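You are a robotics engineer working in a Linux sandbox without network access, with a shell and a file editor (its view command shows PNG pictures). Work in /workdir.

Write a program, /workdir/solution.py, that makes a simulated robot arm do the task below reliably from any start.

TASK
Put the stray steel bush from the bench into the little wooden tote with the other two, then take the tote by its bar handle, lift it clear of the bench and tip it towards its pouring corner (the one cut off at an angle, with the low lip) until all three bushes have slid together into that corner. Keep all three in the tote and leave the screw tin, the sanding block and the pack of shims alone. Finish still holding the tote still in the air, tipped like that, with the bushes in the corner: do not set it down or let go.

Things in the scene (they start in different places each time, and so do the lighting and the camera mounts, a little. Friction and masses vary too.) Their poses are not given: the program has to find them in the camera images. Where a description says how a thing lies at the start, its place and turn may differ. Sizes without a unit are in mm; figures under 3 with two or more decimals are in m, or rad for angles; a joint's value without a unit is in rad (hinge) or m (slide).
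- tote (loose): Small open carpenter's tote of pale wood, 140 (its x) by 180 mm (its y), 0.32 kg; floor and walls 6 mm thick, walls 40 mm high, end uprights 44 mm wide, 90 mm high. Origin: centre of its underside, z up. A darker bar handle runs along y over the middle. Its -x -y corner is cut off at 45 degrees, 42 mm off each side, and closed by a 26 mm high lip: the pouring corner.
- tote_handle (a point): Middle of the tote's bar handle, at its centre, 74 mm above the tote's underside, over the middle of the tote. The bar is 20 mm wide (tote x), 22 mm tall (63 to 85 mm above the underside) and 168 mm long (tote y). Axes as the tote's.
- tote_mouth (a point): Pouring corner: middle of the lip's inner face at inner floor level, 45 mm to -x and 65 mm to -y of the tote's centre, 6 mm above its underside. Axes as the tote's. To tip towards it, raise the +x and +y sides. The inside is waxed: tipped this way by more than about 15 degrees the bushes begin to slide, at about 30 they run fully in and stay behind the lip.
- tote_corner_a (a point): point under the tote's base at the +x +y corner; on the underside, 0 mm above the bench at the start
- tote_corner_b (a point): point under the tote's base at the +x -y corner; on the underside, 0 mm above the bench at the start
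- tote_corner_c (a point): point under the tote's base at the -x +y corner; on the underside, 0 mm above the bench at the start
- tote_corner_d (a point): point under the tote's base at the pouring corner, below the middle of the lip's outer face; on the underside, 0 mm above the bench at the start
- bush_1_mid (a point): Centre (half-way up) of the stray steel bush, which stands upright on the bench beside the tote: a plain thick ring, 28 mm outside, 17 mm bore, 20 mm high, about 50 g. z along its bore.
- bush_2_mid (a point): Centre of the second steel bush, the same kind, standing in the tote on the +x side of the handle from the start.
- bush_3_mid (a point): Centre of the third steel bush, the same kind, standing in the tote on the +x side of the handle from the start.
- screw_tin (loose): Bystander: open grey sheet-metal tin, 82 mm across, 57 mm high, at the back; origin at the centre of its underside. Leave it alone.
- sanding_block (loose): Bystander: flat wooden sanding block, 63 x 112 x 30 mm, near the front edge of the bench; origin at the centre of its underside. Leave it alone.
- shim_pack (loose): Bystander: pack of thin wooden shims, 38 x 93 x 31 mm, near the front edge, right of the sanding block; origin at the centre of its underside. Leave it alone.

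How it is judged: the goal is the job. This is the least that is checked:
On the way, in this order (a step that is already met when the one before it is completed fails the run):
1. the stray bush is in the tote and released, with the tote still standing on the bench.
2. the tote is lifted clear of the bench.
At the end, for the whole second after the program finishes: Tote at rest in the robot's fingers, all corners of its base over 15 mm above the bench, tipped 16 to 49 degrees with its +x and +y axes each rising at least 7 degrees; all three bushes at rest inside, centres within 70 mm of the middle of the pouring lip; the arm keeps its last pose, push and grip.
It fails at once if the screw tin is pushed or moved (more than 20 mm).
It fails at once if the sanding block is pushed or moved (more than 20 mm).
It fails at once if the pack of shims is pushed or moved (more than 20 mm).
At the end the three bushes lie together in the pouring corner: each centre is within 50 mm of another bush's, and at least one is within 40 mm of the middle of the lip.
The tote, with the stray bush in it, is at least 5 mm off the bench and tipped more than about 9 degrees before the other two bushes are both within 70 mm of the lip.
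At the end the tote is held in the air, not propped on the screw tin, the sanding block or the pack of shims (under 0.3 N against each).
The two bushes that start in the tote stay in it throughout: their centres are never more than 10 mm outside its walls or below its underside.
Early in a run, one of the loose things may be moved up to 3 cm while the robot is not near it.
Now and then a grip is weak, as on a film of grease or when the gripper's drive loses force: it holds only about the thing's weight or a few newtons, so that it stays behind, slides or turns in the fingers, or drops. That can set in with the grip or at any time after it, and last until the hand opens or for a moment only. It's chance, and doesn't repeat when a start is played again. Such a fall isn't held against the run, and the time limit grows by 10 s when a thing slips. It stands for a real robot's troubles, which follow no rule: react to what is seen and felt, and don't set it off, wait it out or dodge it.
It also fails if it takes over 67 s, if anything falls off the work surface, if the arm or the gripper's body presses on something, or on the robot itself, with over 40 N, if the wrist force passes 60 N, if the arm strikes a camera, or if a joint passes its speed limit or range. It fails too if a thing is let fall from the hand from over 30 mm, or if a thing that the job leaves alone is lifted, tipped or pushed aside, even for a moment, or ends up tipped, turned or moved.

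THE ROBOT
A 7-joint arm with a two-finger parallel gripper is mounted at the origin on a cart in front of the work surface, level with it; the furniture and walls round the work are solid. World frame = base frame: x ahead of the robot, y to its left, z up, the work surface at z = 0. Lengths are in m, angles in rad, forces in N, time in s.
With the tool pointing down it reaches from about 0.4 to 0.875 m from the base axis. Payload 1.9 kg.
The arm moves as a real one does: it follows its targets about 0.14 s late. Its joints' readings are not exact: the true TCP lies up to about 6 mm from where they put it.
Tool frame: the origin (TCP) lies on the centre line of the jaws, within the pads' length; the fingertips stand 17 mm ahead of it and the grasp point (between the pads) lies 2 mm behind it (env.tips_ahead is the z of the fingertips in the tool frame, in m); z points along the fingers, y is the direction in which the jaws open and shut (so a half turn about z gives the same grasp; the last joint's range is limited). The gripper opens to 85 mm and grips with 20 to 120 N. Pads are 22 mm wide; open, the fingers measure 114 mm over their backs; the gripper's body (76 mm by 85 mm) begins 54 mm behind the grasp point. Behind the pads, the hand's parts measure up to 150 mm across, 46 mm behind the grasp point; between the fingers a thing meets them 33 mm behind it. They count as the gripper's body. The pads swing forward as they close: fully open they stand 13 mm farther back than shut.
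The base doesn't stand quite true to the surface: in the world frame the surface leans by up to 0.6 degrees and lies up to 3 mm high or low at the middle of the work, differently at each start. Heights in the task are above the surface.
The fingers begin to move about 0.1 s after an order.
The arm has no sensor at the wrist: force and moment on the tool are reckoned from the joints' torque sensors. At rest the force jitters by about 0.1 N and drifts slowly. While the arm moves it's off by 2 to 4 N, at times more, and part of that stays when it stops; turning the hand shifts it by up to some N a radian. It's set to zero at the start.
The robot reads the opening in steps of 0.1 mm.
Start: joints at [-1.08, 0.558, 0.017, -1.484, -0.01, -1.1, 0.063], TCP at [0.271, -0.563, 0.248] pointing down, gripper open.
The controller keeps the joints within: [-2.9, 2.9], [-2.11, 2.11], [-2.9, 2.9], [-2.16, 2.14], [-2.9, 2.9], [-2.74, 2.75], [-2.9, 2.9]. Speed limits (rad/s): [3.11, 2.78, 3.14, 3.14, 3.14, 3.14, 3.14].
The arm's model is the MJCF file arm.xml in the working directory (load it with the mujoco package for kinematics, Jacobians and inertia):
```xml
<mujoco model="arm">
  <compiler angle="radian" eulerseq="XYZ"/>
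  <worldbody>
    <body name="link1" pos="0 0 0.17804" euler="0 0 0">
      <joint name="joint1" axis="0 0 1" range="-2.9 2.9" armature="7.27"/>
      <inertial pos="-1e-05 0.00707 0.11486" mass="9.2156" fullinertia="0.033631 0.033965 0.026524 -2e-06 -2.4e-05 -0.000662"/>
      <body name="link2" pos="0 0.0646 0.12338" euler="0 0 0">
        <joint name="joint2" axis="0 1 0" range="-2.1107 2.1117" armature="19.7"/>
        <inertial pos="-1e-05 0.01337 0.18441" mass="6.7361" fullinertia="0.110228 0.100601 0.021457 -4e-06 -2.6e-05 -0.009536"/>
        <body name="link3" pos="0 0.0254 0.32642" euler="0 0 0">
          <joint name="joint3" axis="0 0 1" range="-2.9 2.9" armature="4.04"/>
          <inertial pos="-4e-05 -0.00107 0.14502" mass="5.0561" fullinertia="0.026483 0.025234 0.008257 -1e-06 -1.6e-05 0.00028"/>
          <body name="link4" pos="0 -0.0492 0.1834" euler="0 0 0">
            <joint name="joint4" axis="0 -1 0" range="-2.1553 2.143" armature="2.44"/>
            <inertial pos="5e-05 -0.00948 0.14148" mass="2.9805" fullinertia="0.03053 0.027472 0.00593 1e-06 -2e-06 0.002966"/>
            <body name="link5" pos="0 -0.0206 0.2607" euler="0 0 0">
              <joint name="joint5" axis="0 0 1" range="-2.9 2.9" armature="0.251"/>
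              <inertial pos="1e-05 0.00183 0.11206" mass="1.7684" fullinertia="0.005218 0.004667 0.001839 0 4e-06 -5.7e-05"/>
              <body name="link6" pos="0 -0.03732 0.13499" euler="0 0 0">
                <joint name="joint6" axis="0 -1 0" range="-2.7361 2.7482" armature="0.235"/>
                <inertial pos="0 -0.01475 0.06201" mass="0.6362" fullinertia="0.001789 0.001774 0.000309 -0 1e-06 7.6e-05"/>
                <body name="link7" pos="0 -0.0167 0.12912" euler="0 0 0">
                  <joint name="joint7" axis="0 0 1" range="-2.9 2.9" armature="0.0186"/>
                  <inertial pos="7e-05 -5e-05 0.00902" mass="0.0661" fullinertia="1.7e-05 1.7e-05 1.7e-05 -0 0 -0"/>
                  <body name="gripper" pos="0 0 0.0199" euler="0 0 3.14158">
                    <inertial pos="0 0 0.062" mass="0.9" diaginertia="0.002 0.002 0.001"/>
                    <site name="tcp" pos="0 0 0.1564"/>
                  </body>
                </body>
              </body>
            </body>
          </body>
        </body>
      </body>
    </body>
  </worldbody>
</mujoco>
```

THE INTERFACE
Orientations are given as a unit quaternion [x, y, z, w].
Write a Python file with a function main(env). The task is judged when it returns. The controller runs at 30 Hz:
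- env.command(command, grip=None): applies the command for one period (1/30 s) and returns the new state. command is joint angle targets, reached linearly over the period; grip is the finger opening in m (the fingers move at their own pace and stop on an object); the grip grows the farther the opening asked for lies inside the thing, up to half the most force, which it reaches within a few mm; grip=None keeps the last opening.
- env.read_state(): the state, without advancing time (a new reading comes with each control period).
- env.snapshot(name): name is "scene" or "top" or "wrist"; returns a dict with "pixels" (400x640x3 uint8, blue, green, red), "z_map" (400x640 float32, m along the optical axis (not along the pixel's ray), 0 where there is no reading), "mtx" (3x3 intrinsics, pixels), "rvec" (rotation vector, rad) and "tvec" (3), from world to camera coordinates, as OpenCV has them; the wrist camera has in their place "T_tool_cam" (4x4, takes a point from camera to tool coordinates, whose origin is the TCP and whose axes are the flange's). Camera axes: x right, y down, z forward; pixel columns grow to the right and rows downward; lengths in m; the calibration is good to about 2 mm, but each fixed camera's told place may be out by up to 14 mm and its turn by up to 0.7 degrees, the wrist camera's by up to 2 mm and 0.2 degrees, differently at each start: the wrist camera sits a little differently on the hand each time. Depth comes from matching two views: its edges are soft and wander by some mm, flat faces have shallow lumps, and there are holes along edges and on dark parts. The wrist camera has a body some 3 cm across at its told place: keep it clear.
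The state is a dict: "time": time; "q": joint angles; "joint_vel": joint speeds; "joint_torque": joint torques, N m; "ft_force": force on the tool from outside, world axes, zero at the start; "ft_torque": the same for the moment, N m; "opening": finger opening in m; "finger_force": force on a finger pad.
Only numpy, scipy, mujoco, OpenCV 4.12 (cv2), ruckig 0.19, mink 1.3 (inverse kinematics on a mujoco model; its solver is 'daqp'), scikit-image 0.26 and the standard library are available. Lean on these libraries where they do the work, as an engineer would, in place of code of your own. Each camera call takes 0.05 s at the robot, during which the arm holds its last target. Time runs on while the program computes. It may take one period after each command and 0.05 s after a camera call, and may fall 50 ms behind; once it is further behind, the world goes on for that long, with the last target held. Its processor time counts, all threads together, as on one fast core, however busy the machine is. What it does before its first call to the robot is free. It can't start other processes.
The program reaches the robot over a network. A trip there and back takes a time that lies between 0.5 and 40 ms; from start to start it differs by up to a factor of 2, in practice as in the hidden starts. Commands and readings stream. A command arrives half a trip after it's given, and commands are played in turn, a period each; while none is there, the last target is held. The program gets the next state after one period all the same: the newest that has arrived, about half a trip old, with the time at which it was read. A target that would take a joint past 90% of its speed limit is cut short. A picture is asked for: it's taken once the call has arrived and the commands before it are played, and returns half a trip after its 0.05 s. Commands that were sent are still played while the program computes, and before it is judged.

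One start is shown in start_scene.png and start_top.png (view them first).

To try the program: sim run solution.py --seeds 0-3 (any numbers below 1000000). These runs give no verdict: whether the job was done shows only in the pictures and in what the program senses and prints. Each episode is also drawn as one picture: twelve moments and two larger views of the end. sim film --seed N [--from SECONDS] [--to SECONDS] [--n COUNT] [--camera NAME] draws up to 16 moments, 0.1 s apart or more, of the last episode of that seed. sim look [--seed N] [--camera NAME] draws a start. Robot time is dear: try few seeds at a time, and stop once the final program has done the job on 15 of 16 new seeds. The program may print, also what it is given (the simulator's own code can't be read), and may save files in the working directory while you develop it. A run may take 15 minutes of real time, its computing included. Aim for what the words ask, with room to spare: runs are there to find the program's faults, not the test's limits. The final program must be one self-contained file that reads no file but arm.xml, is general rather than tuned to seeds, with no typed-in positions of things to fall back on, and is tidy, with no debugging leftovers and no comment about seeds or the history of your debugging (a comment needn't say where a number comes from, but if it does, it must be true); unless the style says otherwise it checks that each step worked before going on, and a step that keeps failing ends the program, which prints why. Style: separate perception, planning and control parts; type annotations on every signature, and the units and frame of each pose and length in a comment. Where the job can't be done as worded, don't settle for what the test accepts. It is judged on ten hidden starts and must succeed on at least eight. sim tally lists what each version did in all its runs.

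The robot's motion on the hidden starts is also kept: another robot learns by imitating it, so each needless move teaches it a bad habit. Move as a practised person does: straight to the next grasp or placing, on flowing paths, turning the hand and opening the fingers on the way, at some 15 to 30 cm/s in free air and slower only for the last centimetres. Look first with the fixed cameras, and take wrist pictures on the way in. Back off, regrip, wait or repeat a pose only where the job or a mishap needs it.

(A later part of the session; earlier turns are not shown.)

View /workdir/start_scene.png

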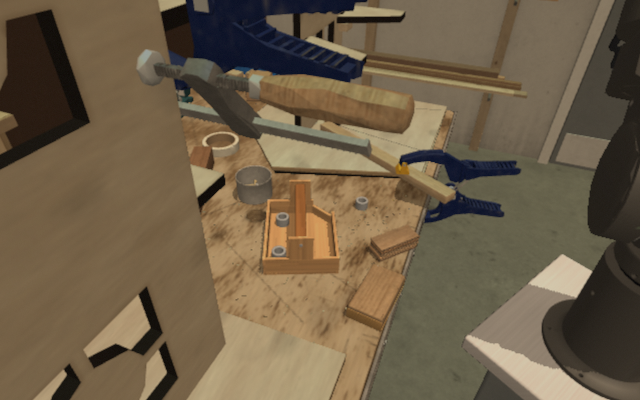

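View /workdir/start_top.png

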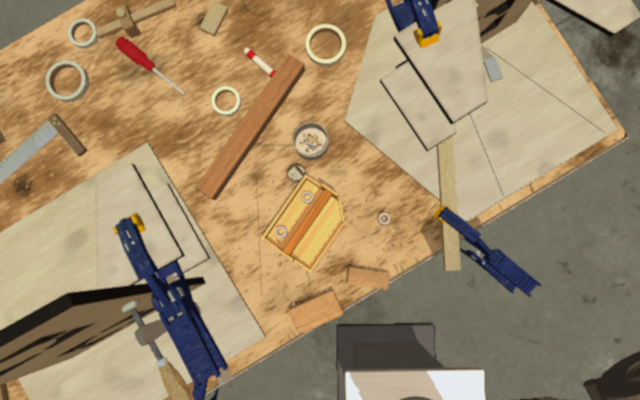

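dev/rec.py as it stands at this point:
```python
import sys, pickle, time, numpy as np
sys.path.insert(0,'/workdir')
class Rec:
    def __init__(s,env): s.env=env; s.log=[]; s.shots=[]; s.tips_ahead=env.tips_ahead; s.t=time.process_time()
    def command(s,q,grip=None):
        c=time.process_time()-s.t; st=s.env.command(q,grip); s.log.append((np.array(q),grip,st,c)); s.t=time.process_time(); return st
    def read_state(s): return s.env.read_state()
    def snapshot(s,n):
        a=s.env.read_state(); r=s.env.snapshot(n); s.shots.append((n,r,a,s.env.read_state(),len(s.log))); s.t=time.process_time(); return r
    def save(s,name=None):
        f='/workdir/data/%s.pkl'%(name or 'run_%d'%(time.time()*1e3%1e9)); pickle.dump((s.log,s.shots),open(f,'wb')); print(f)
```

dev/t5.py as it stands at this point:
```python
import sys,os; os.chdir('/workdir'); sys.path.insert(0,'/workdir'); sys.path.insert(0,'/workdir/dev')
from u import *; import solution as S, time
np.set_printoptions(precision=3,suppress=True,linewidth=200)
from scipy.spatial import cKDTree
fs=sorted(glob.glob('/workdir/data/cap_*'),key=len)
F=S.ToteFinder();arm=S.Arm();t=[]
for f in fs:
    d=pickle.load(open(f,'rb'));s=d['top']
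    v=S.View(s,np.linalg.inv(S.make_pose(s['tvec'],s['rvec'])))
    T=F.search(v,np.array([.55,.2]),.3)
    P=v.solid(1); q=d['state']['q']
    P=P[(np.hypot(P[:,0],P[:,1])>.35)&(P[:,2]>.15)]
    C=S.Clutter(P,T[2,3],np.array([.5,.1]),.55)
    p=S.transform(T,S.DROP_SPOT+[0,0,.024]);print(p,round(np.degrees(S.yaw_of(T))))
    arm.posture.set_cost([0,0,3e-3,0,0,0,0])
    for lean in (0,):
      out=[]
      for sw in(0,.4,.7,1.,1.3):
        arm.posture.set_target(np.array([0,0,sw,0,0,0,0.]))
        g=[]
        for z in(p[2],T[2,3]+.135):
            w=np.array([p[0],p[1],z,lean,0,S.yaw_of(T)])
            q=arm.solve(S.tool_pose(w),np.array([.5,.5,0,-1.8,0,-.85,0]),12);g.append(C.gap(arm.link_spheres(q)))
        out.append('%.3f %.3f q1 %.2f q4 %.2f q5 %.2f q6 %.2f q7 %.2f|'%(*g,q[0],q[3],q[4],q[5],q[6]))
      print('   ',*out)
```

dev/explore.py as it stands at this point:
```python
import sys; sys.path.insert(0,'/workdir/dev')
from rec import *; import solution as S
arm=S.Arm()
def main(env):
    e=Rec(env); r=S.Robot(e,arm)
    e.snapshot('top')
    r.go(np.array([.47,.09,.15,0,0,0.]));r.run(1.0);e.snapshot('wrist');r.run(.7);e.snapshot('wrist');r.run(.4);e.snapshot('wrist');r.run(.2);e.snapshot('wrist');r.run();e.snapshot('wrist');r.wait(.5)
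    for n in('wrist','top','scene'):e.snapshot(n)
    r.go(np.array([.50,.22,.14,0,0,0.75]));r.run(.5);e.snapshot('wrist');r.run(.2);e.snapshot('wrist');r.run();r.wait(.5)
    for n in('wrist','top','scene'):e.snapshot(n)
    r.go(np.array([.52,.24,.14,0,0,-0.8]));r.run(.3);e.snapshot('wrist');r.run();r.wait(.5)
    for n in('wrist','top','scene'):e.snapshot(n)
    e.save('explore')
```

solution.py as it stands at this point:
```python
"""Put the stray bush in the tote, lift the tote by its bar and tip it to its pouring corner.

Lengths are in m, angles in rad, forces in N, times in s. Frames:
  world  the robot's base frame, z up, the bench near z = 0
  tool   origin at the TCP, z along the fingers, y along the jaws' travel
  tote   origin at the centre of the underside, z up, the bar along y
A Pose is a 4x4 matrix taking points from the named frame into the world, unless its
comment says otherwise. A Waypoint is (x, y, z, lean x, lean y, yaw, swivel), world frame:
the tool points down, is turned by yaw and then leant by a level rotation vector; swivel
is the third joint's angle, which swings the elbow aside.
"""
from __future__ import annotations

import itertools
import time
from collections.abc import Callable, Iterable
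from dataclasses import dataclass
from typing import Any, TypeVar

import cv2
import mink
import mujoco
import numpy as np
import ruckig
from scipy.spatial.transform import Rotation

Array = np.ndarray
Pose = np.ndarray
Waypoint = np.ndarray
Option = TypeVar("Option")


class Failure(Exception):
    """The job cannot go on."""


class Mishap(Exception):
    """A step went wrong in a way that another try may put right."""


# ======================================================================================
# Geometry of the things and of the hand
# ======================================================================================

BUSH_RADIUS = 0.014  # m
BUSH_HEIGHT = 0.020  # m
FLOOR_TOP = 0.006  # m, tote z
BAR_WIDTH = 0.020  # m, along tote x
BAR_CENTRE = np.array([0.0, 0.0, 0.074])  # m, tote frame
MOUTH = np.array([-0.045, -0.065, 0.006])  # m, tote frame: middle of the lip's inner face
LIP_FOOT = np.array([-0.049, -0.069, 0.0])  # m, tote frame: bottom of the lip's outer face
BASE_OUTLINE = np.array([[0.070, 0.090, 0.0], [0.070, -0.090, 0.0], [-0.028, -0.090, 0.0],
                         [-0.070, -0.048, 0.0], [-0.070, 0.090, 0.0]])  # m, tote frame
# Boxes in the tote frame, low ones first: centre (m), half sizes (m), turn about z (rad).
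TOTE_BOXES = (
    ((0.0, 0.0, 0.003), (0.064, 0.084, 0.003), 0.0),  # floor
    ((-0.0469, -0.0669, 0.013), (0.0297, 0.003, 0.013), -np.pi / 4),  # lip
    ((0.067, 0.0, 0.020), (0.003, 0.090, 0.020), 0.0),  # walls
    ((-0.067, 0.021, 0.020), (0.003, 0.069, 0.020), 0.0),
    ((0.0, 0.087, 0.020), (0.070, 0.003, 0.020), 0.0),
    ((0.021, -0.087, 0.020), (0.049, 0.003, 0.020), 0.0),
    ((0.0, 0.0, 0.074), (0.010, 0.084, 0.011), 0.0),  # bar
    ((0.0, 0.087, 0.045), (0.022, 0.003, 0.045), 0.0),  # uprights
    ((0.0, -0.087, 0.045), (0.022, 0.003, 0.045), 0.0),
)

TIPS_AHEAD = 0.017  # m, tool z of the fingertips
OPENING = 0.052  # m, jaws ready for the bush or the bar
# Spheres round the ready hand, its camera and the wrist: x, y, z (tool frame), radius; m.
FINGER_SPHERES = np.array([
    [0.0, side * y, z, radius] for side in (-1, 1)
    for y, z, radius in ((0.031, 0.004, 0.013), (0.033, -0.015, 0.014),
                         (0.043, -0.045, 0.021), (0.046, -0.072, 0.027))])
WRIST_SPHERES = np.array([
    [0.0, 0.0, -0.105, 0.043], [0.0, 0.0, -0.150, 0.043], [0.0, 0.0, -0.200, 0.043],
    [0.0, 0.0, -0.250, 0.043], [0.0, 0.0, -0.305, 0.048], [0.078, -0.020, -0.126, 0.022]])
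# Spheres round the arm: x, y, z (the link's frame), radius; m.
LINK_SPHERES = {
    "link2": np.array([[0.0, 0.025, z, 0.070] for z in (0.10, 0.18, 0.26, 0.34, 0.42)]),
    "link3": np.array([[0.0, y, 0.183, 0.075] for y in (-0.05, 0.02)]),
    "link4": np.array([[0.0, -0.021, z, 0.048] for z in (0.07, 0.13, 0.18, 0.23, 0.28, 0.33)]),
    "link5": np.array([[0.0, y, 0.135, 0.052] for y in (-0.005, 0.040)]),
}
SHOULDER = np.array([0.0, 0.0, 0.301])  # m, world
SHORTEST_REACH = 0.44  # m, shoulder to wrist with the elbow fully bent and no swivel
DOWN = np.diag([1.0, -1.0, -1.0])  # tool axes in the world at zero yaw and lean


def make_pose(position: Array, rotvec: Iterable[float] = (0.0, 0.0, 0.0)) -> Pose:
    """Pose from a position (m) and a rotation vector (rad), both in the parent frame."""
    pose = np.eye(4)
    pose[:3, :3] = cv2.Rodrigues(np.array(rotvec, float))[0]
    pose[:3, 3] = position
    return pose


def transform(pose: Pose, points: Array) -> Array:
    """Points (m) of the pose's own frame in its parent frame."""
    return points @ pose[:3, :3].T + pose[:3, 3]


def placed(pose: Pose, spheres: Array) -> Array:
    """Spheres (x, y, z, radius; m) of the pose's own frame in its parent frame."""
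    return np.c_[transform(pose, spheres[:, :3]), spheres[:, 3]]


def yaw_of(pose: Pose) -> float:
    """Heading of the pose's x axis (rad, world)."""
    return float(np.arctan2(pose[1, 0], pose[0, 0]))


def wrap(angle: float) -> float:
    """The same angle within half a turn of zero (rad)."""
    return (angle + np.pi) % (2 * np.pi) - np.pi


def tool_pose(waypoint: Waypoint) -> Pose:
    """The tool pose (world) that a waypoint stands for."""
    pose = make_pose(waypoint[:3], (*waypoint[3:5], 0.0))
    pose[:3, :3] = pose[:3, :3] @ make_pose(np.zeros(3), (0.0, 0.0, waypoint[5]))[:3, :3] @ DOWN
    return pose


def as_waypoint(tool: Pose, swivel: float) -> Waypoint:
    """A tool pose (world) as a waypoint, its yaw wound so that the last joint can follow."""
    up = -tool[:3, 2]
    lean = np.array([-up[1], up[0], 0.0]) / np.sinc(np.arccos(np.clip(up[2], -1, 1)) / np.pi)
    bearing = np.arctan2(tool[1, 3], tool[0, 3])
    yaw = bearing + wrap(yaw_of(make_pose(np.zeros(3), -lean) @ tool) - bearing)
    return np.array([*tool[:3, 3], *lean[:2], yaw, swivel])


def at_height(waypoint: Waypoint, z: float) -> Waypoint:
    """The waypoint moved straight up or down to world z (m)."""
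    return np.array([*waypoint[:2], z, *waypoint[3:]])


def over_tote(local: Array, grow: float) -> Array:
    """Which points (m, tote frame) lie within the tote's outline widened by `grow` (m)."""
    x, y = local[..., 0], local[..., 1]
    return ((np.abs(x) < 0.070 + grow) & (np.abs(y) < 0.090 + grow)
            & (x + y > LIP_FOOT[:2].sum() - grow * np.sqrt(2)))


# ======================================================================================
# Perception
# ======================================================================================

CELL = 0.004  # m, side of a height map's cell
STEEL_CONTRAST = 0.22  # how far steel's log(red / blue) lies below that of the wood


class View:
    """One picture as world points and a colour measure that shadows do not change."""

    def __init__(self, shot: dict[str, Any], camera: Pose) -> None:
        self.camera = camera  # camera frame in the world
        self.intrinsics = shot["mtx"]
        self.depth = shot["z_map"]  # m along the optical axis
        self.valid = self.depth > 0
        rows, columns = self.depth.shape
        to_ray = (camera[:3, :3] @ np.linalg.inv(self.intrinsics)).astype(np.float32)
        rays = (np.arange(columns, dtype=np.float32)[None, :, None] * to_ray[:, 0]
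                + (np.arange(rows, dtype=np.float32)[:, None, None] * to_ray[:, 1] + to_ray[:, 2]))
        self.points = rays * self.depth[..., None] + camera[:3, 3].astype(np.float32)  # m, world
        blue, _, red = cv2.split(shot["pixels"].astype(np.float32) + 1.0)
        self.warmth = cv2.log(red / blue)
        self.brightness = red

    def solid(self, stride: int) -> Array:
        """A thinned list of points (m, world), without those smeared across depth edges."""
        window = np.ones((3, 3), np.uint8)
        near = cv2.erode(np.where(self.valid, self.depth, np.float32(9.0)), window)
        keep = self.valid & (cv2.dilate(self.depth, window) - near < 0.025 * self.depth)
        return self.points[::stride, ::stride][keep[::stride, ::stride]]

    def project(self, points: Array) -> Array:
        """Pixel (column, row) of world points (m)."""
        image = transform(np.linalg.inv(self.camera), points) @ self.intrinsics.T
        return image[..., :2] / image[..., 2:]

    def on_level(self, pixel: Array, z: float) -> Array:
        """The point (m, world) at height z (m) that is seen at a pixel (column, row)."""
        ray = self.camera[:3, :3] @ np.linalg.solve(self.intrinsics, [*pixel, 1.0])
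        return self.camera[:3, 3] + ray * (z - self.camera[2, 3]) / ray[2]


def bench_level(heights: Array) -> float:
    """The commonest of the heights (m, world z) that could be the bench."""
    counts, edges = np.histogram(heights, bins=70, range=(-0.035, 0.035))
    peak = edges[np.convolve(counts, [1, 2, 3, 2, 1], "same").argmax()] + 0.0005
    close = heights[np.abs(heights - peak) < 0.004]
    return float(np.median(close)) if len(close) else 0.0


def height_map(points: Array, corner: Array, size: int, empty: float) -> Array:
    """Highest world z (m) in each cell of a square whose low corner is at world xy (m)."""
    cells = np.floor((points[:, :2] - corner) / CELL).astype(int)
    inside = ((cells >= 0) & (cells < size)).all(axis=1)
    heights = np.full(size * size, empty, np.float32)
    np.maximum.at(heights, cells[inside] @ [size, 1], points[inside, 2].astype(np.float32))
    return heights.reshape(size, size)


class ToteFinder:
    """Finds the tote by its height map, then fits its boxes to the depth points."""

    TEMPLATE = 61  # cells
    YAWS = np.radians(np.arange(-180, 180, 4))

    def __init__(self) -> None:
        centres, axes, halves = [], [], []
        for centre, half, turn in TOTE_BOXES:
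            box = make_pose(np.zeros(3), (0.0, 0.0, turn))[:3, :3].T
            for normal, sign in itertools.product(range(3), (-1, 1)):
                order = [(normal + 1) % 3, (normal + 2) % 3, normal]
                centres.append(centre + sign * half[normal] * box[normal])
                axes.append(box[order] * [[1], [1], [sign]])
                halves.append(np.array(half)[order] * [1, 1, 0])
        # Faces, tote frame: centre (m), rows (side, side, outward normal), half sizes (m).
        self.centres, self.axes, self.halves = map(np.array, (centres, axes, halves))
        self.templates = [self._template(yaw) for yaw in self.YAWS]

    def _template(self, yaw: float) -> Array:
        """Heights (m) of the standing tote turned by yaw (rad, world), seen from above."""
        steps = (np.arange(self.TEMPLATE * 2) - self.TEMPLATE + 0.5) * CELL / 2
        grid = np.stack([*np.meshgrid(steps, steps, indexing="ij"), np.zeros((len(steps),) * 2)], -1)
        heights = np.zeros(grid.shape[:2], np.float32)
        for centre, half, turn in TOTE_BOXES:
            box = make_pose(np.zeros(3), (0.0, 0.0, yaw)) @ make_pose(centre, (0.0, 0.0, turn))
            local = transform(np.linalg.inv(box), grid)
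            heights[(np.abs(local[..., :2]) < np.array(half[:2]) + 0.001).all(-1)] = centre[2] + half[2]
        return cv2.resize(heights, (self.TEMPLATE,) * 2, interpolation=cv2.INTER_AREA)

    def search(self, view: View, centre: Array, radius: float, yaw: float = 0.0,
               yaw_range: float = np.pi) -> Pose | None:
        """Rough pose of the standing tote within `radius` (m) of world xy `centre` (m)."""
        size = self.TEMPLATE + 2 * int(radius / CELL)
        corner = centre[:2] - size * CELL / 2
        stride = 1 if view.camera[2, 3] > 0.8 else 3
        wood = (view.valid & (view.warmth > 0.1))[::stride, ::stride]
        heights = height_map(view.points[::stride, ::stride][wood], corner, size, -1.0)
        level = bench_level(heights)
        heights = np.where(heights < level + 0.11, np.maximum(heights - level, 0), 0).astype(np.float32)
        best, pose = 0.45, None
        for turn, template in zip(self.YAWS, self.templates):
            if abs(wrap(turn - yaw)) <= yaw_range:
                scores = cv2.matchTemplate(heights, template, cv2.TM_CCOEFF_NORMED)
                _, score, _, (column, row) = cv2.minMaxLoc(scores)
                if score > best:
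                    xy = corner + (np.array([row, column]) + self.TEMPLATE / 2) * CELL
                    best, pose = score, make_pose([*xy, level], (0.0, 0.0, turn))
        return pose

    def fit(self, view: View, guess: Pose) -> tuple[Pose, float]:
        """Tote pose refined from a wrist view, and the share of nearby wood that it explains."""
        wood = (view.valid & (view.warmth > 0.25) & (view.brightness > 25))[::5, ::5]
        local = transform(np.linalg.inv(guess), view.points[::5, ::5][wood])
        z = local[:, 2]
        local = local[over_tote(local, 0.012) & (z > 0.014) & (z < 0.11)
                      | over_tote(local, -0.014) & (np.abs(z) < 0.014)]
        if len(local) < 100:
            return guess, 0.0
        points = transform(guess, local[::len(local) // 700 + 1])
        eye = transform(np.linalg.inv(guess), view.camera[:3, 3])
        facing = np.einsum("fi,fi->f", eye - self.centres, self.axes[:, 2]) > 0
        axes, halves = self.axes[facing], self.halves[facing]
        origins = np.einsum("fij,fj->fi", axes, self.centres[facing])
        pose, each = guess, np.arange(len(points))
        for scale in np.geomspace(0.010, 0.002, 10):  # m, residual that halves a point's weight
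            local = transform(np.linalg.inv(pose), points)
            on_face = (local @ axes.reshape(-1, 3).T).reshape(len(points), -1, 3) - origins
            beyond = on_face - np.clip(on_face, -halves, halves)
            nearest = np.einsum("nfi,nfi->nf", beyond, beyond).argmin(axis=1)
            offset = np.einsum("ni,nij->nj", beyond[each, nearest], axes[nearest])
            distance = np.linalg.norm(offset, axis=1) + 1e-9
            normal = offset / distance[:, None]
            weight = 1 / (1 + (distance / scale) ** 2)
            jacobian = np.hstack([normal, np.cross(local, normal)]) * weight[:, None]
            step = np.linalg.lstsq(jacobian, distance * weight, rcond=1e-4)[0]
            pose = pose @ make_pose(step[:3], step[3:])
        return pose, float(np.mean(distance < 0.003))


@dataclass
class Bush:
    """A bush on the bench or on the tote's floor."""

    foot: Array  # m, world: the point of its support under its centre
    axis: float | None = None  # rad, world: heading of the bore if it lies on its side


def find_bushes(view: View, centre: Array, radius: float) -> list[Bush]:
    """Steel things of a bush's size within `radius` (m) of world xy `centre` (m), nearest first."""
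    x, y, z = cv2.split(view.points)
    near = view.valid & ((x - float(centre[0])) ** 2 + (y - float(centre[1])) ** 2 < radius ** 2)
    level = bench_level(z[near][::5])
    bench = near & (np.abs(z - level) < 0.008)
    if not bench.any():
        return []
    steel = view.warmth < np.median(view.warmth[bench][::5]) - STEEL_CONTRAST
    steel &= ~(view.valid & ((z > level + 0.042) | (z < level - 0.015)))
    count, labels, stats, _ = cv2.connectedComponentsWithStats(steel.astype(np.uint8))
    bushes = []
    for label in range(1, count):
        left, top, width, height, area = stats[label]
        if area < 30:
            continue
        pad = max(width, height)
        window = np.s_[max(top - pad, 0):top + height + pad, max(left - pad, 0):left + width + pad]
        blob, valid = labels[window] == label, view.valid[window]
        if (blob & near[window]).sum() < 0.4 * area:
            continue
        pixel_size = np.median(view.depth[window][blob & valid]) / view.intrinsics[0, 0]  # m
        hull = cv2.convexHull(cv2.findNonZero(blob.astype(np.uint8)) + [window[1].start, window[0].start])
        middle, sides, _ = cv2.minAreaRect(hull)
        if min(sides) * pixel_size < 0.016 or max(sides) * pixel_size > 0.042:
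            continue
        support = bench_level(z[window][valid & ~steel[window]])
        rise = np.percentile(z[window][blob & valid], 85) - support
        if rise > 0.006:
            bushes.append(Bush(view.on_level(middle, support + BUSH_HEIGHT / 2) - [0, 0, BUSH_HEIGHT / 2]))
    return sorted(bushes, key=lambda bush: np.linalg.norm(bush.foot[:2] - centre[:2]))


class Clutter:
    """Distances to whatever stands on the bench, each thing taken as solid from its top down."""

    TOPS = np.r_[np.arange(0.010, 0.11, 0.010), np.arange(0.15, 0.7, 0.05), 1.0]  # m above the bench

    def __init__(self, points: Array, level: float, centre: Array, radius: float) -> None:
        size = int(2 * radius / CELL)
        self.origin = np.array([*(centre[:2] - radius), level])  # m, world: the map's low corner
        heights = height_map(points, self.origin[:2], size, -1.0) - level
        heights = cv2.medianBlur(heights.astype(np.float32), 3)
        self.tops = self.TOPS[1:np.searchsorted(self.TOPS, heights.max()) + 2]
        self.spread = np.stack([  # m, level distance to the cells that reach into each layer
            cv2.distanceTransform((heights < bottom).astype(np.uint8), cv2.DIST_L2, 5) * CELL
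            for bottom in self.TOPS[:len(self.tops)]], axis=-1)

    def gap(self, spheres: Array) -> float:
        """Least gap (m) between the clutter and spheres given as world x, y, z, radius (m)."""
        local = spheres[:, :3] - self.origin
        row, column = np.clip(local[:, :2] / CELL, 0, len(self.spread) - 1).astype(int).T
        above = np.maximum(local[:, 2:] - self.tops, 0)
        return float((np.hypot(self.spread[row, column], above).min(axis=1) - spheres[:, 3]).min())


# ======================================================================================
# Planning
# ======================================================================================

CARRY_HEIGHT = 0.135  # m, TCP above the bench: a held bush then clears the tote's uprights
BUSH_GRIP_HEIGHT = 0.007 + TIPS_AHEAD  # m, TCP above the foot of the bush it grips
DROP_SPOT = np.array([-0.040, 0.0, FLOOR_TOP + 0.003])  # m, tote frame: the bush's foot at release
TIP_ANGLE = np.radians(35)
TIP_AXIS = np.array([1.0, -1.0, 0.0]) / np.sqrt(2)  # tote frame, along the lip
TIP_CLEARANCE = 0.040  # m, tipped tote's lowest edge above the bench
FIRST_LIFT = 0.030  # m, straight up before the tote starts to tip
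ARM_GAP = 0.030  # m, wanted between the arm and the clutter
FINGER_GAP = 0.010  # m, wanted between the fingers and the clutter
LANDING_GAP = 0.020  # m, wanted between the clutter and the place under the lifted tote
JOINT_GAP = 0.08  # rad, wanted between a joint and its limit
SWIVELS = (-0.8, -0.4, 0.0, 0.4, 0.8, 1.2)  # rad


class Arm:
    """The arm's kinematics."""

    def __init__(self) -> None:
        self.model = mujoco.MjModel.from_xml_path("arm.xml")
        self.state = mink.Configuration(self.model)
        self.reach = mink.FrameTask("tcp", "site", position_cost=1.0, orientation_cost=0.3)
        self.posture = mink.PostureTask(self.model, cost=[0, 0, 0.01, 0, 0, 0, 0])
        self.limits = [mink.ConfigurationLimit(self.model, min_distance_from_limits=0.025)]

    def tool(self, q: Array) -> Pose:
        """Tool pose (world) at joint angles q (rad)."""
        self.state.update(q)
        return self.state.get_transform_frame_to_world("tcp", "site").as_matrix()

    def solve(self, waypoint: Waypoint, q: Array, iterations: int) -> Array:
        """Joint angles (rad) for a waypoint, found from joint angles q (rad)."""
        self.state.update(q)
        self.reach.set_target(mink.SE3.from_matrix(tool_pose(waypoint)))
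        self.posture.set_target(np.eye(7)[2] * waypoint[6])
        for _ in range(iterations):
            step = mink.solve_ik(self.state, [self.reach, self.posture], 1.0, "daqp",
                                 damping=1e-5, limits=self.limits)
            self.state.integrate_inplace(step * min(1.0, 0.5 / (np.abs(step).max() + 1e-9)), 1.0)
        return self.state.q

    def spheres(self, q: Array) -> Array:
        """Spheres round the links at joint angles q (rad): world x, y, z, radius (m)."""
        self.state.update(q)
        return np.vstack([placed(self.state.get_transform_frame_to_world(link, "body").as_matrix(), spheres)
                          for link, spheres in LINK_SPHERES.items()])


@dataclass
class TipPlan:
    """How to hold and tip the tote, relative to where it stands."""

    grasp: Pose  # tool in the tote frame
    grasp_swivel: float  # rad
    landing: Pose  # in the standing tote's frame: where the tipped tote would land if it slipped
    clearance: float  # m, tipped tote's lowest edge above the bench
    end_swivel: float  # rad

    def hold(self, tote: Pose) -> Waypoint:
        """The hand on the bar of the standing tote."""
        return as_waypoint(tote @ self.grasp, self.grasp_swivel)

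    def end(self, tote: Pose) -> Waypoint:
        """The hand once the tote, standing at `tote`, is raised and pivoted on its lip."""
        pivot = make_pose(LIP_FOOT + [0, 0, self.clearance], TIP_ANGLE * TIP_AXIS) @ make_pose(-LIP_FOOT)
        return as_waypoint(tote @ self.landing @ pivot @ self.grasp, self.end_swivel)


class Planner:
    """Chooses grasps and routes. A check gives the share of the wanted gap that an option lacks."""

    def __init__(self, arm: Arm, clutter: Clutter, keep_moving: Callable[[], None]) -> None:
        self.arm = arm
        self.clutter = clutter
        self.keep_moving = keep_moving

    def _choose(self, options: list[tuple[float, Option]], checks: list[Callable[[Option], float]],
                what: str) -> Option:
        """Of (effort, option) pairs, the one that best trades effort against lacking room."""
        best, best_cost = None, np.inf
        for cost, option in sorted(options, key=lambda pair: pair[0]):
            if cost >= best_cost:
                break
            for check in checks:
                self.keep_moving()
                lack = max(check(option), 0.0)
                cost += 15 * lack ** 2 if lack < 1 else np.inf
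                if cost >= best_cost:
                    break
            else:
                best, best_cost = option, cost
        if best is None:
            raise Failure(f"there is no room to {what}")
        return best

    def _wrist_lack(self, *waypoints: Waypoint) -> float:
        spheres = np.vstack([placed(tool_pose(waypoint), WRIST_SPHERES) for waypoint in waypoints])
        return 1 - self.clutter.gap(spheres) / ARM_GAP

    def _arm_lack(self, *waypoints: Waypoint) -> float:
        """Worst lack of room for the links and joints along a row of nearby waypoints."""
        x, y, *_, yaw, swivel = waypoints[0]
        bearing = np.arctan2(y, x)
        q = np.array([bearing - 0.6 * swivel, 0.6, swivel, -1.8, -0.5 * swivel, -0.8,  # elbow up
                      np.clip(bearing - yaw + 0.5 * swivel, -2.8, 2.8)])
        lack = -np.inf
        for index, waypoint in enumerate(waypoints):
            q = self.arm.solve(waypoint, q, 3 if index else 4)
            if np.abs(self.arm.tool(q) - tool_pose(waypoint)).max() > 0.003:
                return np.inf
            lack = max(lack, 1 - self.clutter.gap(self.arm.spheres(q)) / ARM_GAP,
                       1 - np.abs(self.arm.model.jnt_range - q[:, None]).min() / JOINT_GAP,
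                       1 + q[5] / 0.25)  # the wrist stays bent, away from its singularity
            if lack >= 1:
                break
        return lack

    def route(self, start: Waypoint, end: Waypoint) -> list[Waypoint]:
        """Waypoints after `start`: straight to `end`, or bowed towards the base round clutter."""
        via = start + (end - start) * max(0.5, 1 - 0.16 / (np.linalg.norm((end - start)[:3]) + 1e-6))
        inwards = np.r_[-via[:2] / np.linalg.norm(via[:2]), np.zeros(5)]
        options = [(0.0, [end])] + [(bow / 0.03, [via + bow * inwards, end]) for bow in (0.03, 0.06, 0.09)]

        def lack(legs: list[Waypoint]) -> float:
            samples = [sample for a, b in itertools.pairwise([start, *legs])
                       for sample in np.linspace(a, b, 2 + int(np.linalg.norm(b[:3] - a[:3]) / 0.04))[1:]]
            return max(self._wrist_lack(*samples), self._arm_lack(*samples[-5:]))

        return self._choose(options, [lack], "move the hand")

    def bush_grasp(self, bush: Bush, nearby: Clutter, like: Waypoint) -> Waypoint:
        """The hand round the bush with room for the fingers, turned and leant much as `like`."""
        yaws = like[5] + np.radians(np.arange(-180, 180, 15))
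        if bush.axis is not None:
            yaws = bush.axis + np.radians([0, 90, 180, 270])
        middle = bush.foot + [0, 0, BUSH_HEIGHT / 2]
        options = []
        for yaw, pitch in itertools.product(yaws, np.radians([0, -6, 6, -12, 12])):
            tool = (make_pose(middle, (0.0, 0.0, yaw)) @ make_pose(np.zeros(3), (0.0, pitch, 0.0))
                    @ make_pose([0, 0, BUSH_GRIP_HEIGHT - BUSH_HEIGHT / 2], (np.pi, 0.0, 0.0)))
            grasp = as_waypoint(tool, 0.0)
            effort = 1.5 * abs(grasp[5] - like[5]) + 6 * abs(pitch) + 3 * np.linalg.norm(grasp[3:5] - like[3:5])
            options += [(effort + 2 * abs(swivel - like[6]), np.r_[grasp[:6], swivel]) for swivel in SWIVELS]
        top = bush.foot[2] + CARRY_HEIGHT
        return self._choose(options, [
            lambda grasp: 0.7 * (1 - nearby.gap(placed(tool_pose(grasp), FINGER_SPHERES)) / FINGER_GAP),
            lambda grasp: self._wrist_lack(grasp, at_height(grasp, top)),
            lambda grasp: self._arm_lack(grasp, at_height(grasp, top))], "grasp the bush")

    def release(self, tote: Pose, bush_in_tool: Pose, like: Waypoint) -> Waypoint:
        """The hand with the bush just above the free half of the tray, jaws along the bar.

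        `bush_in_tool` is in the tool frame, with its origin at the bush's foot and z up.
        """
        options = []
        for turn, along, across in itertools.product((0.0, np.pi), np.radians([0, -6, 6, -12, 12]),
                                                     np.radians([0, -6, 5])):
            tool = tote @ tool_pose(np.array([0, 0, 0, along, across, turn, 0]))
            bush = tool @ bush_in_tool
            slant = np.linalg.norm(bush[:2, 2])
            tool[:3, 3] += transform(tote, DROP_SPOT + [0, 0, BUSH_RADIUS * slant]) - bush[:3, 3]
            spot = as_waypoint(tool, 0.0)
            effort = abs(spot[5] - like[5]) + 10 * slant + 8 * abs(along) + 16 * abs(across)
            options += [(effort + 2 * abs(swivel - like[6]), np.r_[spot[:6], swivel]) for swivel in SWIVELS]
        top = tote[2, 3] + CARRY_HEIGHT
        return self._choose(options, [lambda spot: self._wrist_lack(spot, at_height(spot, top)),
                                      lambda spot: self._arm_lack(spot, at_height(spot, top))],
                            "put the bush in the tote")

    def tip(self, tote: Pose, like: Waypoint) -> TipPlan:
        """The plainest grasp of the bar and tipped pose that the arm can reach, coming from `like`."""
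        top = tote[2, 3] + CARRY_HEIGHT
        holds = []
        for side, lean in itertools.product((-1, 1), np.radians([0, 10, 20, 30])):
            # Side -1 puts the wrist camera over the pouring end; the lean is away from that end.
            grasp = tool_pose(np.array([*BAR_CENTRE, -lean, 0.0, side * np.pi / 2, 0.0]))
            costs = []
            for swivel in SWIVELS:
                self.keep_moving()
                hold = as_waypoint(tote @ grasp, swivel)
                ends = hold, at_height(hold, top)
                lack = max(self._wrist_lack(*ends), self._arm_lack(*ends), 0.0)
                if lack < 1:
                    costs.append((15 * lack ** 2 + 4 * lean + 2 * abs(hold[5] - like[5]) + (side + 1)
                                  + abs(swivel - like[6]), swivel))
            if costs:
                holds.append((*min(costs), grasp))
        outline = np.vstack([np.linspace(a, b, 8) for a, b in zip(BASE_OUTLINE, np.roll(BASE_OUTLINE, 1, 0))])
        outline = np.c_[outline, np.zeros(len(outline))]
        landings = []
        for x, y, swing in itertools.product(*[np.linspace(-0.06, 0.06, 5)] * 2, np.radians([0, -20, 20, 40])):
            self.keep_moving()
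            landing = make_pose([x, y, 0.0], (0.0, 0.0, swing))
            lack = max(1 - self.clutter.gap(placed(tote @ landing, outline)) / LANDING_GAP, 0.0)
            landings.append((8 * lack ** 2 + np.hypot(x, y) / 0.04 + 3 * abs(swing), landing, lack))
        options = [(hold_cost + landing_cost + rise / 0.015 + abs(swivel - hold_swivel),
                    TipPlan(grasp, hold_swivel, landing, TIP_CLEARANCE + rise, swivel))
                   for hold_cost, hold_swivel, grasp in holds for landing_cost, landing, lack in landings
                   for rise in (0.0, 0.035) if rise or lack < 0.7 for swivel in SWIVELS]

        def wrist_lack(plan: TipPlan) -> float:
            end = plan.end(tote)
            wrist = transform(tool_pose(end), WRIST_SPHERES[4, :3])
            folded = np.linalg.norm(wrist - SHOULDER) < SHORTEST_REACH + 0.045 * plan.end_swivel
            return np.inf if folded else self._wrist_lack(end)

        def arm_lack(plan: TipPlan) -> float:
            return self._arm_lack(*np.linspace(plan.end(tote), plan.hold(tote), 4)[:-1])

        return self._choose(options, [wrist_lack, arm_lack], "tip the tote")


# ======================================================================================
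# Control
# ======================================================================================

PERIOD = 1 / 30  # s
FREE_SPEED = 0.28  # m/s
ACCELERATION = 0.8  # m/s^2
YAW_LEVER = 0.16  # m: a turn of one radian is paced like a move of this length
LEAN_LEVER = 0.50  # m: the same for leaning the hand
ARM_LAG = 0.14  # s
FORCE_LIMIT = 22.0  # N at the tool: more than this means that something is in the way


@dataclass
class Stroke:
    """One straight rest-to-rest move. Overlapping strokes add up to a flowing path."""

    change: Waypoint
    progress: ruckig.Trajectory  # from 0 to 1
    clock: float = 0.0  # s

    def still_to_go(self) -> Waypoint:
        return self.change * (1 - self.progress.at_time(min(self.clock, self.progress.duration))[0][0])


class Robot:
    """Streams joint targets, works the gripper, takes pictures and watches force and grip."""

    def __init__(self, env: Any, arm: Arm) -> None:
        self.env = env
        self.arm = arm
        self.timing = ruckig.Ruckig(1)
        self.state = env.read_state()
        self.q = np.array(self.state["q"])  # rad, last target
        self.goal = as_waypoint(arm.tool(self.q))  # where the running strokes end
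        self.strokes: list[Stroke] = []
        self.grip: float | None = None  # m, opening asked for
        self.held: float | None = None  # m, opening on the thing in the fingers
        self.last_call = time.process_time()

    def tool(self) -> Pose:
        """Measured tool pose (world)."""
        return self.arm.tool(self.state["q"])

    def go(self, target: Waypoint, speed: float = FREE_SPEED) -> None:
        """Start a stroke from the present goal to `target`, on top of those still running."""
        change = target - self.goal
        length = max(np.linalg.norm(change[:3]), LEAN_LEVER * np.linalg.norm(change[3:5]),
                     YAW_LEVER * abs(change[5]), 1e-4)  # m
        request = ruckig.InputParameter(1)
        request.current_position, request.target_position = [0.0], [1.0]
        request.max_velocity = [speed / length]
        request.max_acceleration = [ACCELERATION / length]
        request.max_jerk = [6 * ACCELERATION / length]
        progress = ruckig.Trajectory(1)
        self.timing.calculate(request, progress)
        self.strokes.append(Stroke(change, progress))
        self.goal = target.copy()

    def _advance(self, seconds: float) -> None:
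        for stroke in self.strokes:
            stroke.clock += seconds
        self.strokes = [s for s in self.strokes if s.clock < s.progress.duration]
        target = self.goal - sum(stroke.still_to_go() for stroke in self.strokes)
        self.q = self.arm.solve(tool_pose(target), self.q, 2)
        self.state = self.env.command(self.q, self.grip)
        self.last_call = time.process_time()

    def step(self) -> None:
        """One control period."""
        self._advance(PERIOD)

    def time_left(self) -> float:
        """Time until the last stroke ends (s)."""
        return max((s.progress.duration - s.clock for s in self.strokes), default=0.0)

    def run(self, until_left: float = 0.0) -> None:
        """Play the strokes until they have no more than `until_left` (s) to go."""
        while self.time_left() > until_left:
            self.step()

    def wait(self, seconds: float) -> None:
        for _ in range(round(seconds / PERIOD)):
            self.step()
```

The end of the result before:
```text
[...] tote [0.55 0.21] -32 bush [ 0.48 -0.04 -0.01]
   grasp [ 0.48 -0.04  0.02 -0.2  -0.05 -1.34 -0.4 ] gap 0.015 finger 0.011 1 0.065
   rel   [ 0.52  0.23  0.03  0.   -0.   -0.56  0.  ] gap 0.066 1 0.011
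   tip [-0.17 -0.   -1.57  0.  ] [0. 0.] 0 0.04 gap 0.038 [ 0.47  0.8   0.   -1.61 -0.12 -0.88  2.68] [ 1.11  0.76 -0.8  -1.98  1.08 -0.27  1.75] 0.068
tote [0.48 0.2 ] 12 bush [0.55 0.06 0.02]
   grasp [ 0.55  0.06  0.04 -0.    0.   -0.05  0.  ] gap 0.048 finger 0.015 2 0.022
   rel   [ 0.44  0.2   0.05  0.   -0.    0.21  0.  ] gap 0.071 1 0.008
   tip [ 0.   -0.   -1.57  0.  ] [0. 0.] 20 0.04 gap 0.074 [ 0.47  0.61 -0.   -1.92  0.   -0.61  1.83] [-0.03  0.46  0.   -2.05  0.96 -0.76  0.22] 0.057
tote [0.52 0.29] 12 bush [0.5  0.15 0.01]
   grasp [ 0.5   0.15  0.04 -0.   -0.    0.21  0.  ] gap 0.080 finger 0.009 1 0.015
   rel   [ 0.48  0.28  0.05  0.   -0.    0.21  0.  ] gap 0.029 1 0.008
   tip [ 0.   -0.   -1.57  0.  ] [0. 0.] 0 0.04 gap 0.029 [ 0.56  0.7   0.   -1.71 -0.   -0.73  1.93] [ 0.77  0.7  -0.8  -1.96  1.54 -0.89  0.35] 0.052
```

```bash
cd /workdir; python - <<'E'
s=open('solution.py').read()
def rep(a,b):
    global s
    assert s.count(a)==1,(s.count(a),a); s=s.replace(a,b)
rep('''            self.state.integrate_inplace(step * min(1.0, 0.5 / (np.abs(step).max() + 1e-9)), 1.0)
''','''            size = np.abs(step).max()  # rad
            self.state.integrate_inplace(step * 0.5 / max(size, 0.5), 1.0)
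            if size < 0.005:
                break
''')
rep('''q: Array, iterations: int) -> Array:''','''q: Array) -> Array:''')
rep('for _ in range(iterations):','for _ in range(8):')
rep('''        for index, waypoint in enumerate(waypoints):
            q = self.arm.solve(waypoint, q, 3 if index else 4)
            if np.abs(self.arm.tool(q) - tool_pose(waypoint)).max() > 0.003:''','''        for waypoint in waypoints:
            q = self.arm.solve(waypoint, q)
            if np.abs(self.arm.tool(q) - tool_pose(waypoint)).max() > 0.002:''')
rep('def tip(self, tote: Pose, like','def tip(self, tote: Pose, nearby: Clutter, like')
rep('''            lack = max(1 - self.clutter.gap(placed(tote @ landing, outline)) / LANDING_GAP, 0.0)
''','''            halfway = make_pose([x / 2, y / 2, 0.0], (0.0, 0.0, swing / 2))
            swept = np.vstack([placed(tote @ landing, outline), placed(tote @ halfway, outline)])
            lack = max(1 - min(self.clutter.gap(swept), nearby.gap(swept)) / LANDING_GAP, 0.0)
''')
rep('np.radians([0, -20, 20, 40])','np.radians([0, -20, 20, 40, 60])')
rep('''np.linspace(plan.end(tote), plan.hold(tote), 4)[:-1])''','''np.linspace(plan.end(tote), plan.lifted(tote), 6))''')
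rep('''    def end(self, tote''','''    def lifted(self, tote: Pose) -> Waypoint:
        """The hand once the tote is off the bench, still level."""
        return self.hold(tote + make_pose([0, 0, self.clearance - 0.008]) - np.eye(4))

    def end(self, tote''')
s=s.replace("self.hold(tote + make_pose([0, 0, self.clearance - 0.008]) - np.eye(4))","self.hold(make_pose([0, 0, self.clearance - 0.008]) @ tote)")
rep('FIRST_LIFT = 0.030  # m, straight up before the tote starts to tip\n','')
s=s[:s.index('PERIOD = 1 / 30')]+'''PERIOD = 1 / 30  # s
FREE_SPEED = 0.28  # m/s
TIP_SPEED = 0.19  # m/s
ACCELERATION = 0.8  # m/s^2
JERK = 5.0  # m/s^3
BLEND = FREE_SPEED / ACCELERATION + ACCELERATION / JERK  # s of overlap that keeps the speed up
YAW_LEVER = 0.17  # m: a turn of one radian is paced like a move of this length
LEAN_LEVER = 0.50  # m: the same for leaning the hand
SWIVEL_LEVER = 0.28  # m: the same for swinging the elbow
ARM_LAG = 0.14  # s
PICTURE_AGE = 0.06  # s, from a wrist picture to the state read after it
FORCE_LIMIT = 22.0  # N at the tool: more than this means that something is in the way
FIRM_GRIP = 15.0  # N on a pad


@dataclass
class Stroke:
    """One straight rest-to-rest move. Overlapping strokes add up to a flowing path."""

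    change: Waypoint
    progress: ruckig.Trajectory  # from 0 to 1
    clock: float = 0.0  # s

    def still_to_go(self) -> Waypoint:
        return self.change * (1 - self.progress.at_time(self.clock)[0][0])


class Robot:
    """Streams joint targets, works the gripper, takes pictures and watches force and grip."""

    def __init__(self, env: Any, arm: Arm) -> None:
        self.env = env
        self.arm = arm
        self.timing = ruckig.Ruckig(1)
        self.state = env.read_state()
        self.q = np.array(self.state["q"])  # rad, last target
        self.goal = self.measured()  # where the running strokes end
        self.strokes: list[Stroke] = []
        self.grip: float | None = None  # m, opening asked for
        self.held: float | None = None  # m, opening on the thing in the fingers
        self.last_force = 0.0  # N
        self.last_call = time.process_time()  # s

    def measured(self) -> Waypoint:
        """Where the joints' readings put the hand."""
        return as_waypoint(self.arm.tool(self.state["q"]), self.state["q"][2])

    def go(self, target: Waypoint, speed: float = FREE_SPEED) -> None:
        """Start a stroke (speed in m/s) from the present goal, on top of those still running."""
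        change = target - self.goal
        length = max(np.linalg.norm(change[:3]), LEAN_LEVER * np.linalg.norm(change[3:5]),
                     YAW_LEVER * abs(change[5]), SWIVEL_LEVER * abs(change[6]), 1e-4)  # m
        request = ruckig.InputParameter(1)
        request.current_position, request.target_position = [0.0], [1.0]
        request.max_velocity = [speed / length]
        request.max_acceleration = [ACCELERATION / length]
        request.max_jerk = [JERK / length]
        progress = ruckig.Trajectory(1)
        self.timing.calculate(request, progress)
        self.strokes.append(Stroke(change, progress))
        self.goal = target.copy()

    def _send(self, seconds: float) -> Waypoint:
        """Advance the strokes' clocks and command the resulting target for one period."""
        for stroke in self.strokes:
            stroke.clock += seconds
        self.strokes = [s for s in self.strokes if s.clock < s.progress.duration]
        target = self.goal - sum(stroke.still_to_go() for stroke in self.strokes)
        self.q = self.arm.solve(target, self.q)
        self.state = self.env.command(self.q, self.grip)
        self.last_call = time.process_time()
        return target

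    def step(self) -> None:
        """One control period; stops and raises Mishap on a collision or a lost grip."""
        self._send(PERIOD)
        force, before = float(np.linalg.norm(self.state["ft_force"])), self.last_force
        self.last_force = force
        if force > FORCE_LIMIT >= before:
            self.strokes, self.goal = [], self.measured()
            raise Mishap(f"the hand met something with {force:.0f} N")
        if self.held is not None and self.state["opening"] < self.held / 2:
            self.held = None
            self.brake()
            raise Mishap("the thing slipped out of the fingers")

    def brake(self) -> None:
        """Slow to a stop along the present path."""
        for pace in (0.85, 0.65, 0.45, 0.25, 0.1):
            target = self._send(pace * PERIOD)
        self.strokes, self.goal = [], target

    def run(self, until_left: float = 0.0) -> None:
        """Play the strokes until they have no more than `until_left` (s) to go."""
        while any(s.progress.duration - s.clock > until_left for s in self.strokes):
            self.step()

    def follow(self, legs: list[Waypoint]) -> None:
        """Start along a route, rounding its corners; the last leg is left running."""
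        for leg in legs[:-1]:
            self.go(leg)
            self.run(BLEND)
        self.go(legs[-1])

    def wait(self, seconds: float) -> None:
        for _ in range(round(seconds / PERIOD)):
            self.step()

    def keep_moving(self) -> None:
        """Called during long computations, so that the stream of targets does not run dry."""
        if self.strokes and time.process_time() - self.last_call > 0.6 * PERIOD:
            self.step()

    def look(self, name: str) -> View:
        """Take a picture; the arm may be moving."""
        before = self.state
        shot = self.env.snapshot(name)
        self.state = self.env.read_state()
        self.last_call = time.process_time()
        if name != "wrist":
            return View(shot, np.linalg.inv(make_pose(shot["tvec"], shot["rvec"])))
        back = min(PICTURE_AGE / max(self.state["time"] - before["time"], 1e-3), 1.0)
        q = self.state["q"] + back * (before["q"] - self.state["q"])
        return View(shot, self.arm.tool(q) @ shot["T_tool_cam"])

    def close_on(self, narrowest: float, widest: float, what: str) -> None:
        """Grip, and check that a thing of the expected width (m) is held firmly."""
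        self.grip = 0.0
        openings = []
        for _ in range(45):
            self.step()
            openings.append(self.state["opening"])
            stopped = len(openings) > 8 and np.ptp(openings[-3:]) < 0.0005
            if stopped and (self.state["finger_force"] > FIRM_GRIP or np.ptp(openings[-9:]) < 0.0005):
                break
        if not narrowest < openings[-1] < widest:
            raise Mishap(f"the fingers stopped at {openings[-1] * 1000:.0f} mm, not on the {what}")
        if self.state["finger_force"] < FIRM_GRIP:
            raise Mishap(f"the grip on the {what} is weak")
        self.held = openings[-1]

    def let_go(self) -> None:
        """Open the fingers and go on as soon as they are clear."""
        self.held, self.grip = None, OPENING
        for _ in range(45):
            if self.state["opening"] > 2 * BUSH_RADIUS + 0.006:
                return
            self.step()
        raise Failure("the fingers do not open")


# ======================================================================================
# The job
# ======================================================================================

TRIES = 6
LOOK_LEAD = 0.25  # s before the end of an approach, when the hand has slowed for a picture


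class Job:
    """The steps of the task, their checks and the recovery from mishaps."""

    def __init__(self, robot: Robot, finder: ToteFinder) -> None:
        self.robot = robot
        self.finder = finder
        view = robot.look("top")
        tote = finder.search(view, view.on_level(view.intrinsics[:2, 2], 0.0), 0.28)
        if tote is None:
            raise Failure("the top camera does not show the tote")
        self.tote = tote  # world, as it stands on the bench
        self.stray = self._stray_in(view, tote[:3, 3], 0.40)  # None once it is in the tote
        if self.stray is None:
            raise Failure("the top camera does not show the stray bush")
        points = view.solid(1)
        points = points[(points[:, 2] > tote[2, 3] + 0.005) & (np.hypot(*points[:, :2].T) > 0.25)]
        points = points[cKDTree(robot.arm.spheres(robot.q)[:, :3]).query(points)[0] > 0.13]
        self.nearby = self._round_bush(points)
        points = self._without_tote(self._without_bush(points))
        self.planner = Planner(robot.arm, Clutter(points, tote[2, 3], tote[:3, 3] * 0.8, 0.55), robot.keep_moving)
        self.map_aligned = False
        self.bush_in_tool: Pose | None = None  # tool frame, while the bush is held
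        self.plan: TipPlan | None = None

    def _stray_in(self, view: View, centre: Array, radius: float) -> Bush | None:
        """The bush outside the tote that is nearest `centre` (m, world), within `radius` (m)."""
        to_tote = np.linalg.inv(self.tote)
        return next((bush for bush in find_bushes(view, centre, radius)
                     if not over_tote(transform(to_tote, bush.foot), 0.0)), None)

    def _without_bush(self, points: Array) -> Array:
        own = np.linalg.norm(points[:, :2] - self.stray.foot[:2], axis=1) < BUSH_RADIUS + 0.009
        return points[~own | (points[:, 2] > self.stray.foot[2] + 0.03)]

    def _without_tote(self, points: Array) -> Array:
        local = transform(np.linalg.inv(self.tote), points)
        return points[~over_tote(local, 0.010) | (local[:, 2] > 0.11)]

    def _round_bush(self, points: Array) -> Clutter:
        """What the fingers must keep clear of at the stray bush, from world points (m)."""
        low = points[points[:, 2] < self.stray.foot[2] + 0.10]
        return Clutter(self._without_bush(low), self.stray.foot[2], self.stray.foot, 0.12)

    def _locate_tote(self, view: View) -> bool:
        """Update the standing tote's pose from a wrist view; False if the view does not show it."""
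        for radius, yaw_range in ((0.06, 0.2), (0.14, np.pi)):
            guess = self.finder.search(view, self.tote[:3, 3], radius, yaw_of(self.tote), yaw_range)
            if guess is not None:
                pose, explained = self.finder.fit(view, guess)
                if explained > 0.7 and pose[2, 2] > np.cos(0.1):
                    self.tote = make_pose(pose[:3, 3], (0.0, 0.0, yaw_of(pose)))
                    return True
        return False

    def _hover(self, waypoint: Waypoint) -> Waypoint:
        return at_height(waypoint, self.tote[2, 3] + CARRY_HEIGHT)

    def _approach(self, waypoint: Waypoint) -> View:
        """Move over a waypoint and take a wrist picture on arriving."""
        self.robot.follow(self.planner.route(self.robot.goal, self._hover(waypoint)))
        self.robot.run(LOOK_LEAD)
        return self.robot.look("wrist")

    def _descend(self, waypoint: Waypoint) -> None:
        """Start down to a waypoint, lining up with it during the first part of the way."""
        self.robot.go(at_height(waypoint, self.robot.goal[2]))
        self.robot.run(0.42)
        self.robot.go(waypoint)

    def _rise(self) -> None:
        """Go straight up, returning as soon as the fingers are above the tote."""
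        self.robot.go(self._hover(self.robot.goal))
        self.robot.run(0.38)

    def pick_bush(self) -> None:
        robot, planner = self.robot, self.planner
        robot.grip = OPENING
        like = robot.goal
        if not self.map_aligned:
            like = np.array([*self.stray.foot, 0.0, 0.0, yaw_of(self.tote), 0.0])
        grasp = planner.bush_grasp(self.stray, self.nearby, like)
        view = self._approach(grasp)
        expected = self.stray.foot, self.tote[:3, 3]
        tote_seen = self._locate_tote(view)
        stray = self._stray_in(view, self.stray.foot, 0.09)
        if stray is None:
            raise Mishap("the bush is not where it was seen")
        self.stray = stray
        if not self.map_aligned:
            # Either thing may have been moved; the smaller shift is taken as the top camera's error.
            shifts = [stray.foot - expected[0]] + [self.tote[:3, 3] - expected[1]] * tote_seen
            planner.clutter.origin += min(shifts, key=np.linalg.norm)
            self.map_aligned = True
        robot.keep_moving()
        self.nearby = self._round_bush(view.solid(3))
        grasp = planner.bush_grasp(stray, self.nearby, grasp)
        self._descend(grasp)
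        robot.run(0.07)
        robot.close_on(BUSH_HEIGHT - 0.003, 2 * BUSH_RADIUS + 0.004, "bush")
        self.bush_in_tool = np.linalg.inv(tool_pose(grasp)) @ make_pose(stray.foot)
        self._rise()

    def place_bush(self) -> None:
        robot, planner = self.robot, self.planner
        spot = planner.release(self.tote, self.bush_in_tool, robot.goal)
        view = self._approach(spot)
        if not self._locate_tote(view):
            raise Mishap("the wrist camera does not show the tote")
        spot = planner.release(self.tote, self.bush_in_tool, spot)
        self._descend(spot)
        self._plan_tip(view)
        robot.run()
        robot.let_go()
        self.stray = self.bush_in_tool = None
        self._rise()

    def _plan_tip(self, view: View) -> None:
        points = view.solid(3)
        points = self._without_tote(points[points[:, 2] < self.tote[2, 3] + 0.08])
        nearby = Clutter(points, self.tote[2, 3], self.tote[:3, 3], 0.24)
        self.plan = self.planner.tip(self.tote, nearby, self.robot.goal)

    def grasp_tote(self) -> None:
        robot = self.robot
        planned_for = self.tote
        view = self._approach(self.plan.hold(self.tote))
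        if not self._locate_tote(view):
            raise Mishap("the wrist camera does not show the tote")
        if self._stray_in(view, self.tote[:3, 3], 0.30) is not None:
            raise Mishap("a bush lies outside the tote")
        if np.abs(self.tote - planned_for)[:3, 3].max() > 0.01:
            self._plan_tip(view)
        self._descend(self.plan.hold(self.tote))
        robot.run(0.07)
        robot.close_on(BAR_WIDTH - 0.004, BAR_WIDTH + 0.004, "bar")

    def tip_tote(self) -> None:
        robot = self.robot
        robot.go(self.plan.lifted(self.tote))
        robot.run(0.35)
        robot.go(self.plan.end(self.tote), TIP_SPEED)
        robot.run()
        robot.wait(0.4)
        robot.look("wrist"); robot.look("scene"); robot.look("top"); robot.wait(0.4); robot.look("wrist")

    def run(self) -> None:
        self.pick_bush()
        self.place_bush()
        self.grasp_tote()
        self.tip_tote()


def main(env: Any) -> None:
    arm, finder = Arm(), ToteFinder()
    try:
        Job(Robot(env, arm), finder).run()
    except (Failure, Mishap) as failure:
        print(f"Stopped: {failure}.")
'''
rep('from scipy.spatial.transform import Rotation','from scipy.spatial import cKDTree')
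open('solution.py','w').write(s)
E
cat > dev/run.py <<'E'
import sys; sys.path.insert(0,'/workdir/dev')
from rec import *; import solution as S
np.set_printoptions(precision=3,suppress=True,linewidth=200)
def main(env):
    e=Rec(env)
    for name in ('pick_bush','place_bush','grasp_tote','tip_tote','recover'):
        def wrap(f,name):
            def g(self,*a):
                try: return f(self,*a)
                finally:
                    st=self.robot.state
                    print(name,'t=%.2f'%st['time'],'tote',self.tote[:3,3],round(np.degrees(S.yaw_of(self.tote))),'stray',self.stray and self.stray.foot,'goal',self.robot.goal,'open %.4f F %.0f'%(st['opening'],st['finger_force']))
            return g
        if hasattr(S.Job,name): setattr(S.Job,name,wrap(getattr(S.Job,name),name))
    try: S.main(e)
    finally: e.save()
E
sim run dev/run.py --seeds 0-2
```

```text
seed 0: ran (5.7 s, 0.16 s of it while the program computed)
  peaks (forces smoothed over 0.04 s; joint_speed as a share of its limit): {'wrist_N': 23.77, 'joint_speed': 0.21}
  printed:
    pick_bush t=4.38 tote [0.533 0.271 0.009] -52 stray [0.472 0.101 0.006] goal [ 0.474  0.101  0.031  0.    -0.002 -0.908 -0.   ] open 0.0247 F 59
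    Stopped: the hand met something with 25 N.
    /workdir/data/run_215187661.pkl
seed 1: ran (5.85 s, 0.14 s of it while the program computed)
  peaks (forces smoothed over 0.04 s; joint_speed as a share of its limit): {'wrist_N': 28.14, 'joint_speed': 0.21}
  printed:
    pick_bush t=4.53 tote [ 0.517  0.239 -0.005] 44 stray [0.508 0.062 0.003] goal [ 0.51   0.061  0.028 -0.    -0.001  0.767 -0.   ] open 0.0254 F 58
    Stopped: the hand met something with 27 N.
    /workdir/data/run_215186629.pkl
seed 2: ran (4.48 s, 0.14 s of it while the program computed)
  peaks (forces smoothed over 0.04 s; joint_speed as a share of its limit): {'wrist_N': 1.19, 'joint_speed': 0.2}
  printed:
    pick_bush t=3.16 tote [0.531 0.263 0.003] -40 stray [0.526 0.107 0.012] goal [ 0.526  0.107  0.152 -0.     0.    -0.698  0.   ] open 0.0520 F 0
    Stopped: the bush is not where it was seen.
    /workdir/data/run_215186643.pkl
seed 0 drawn, picture: /workdir/pics/film_16_0.png
seed 1 drawn, picture: /workdir/pics/film_16_1.png
seed 2 drawn, picture: /workdir/pics/film_16_2.png
3 run
```

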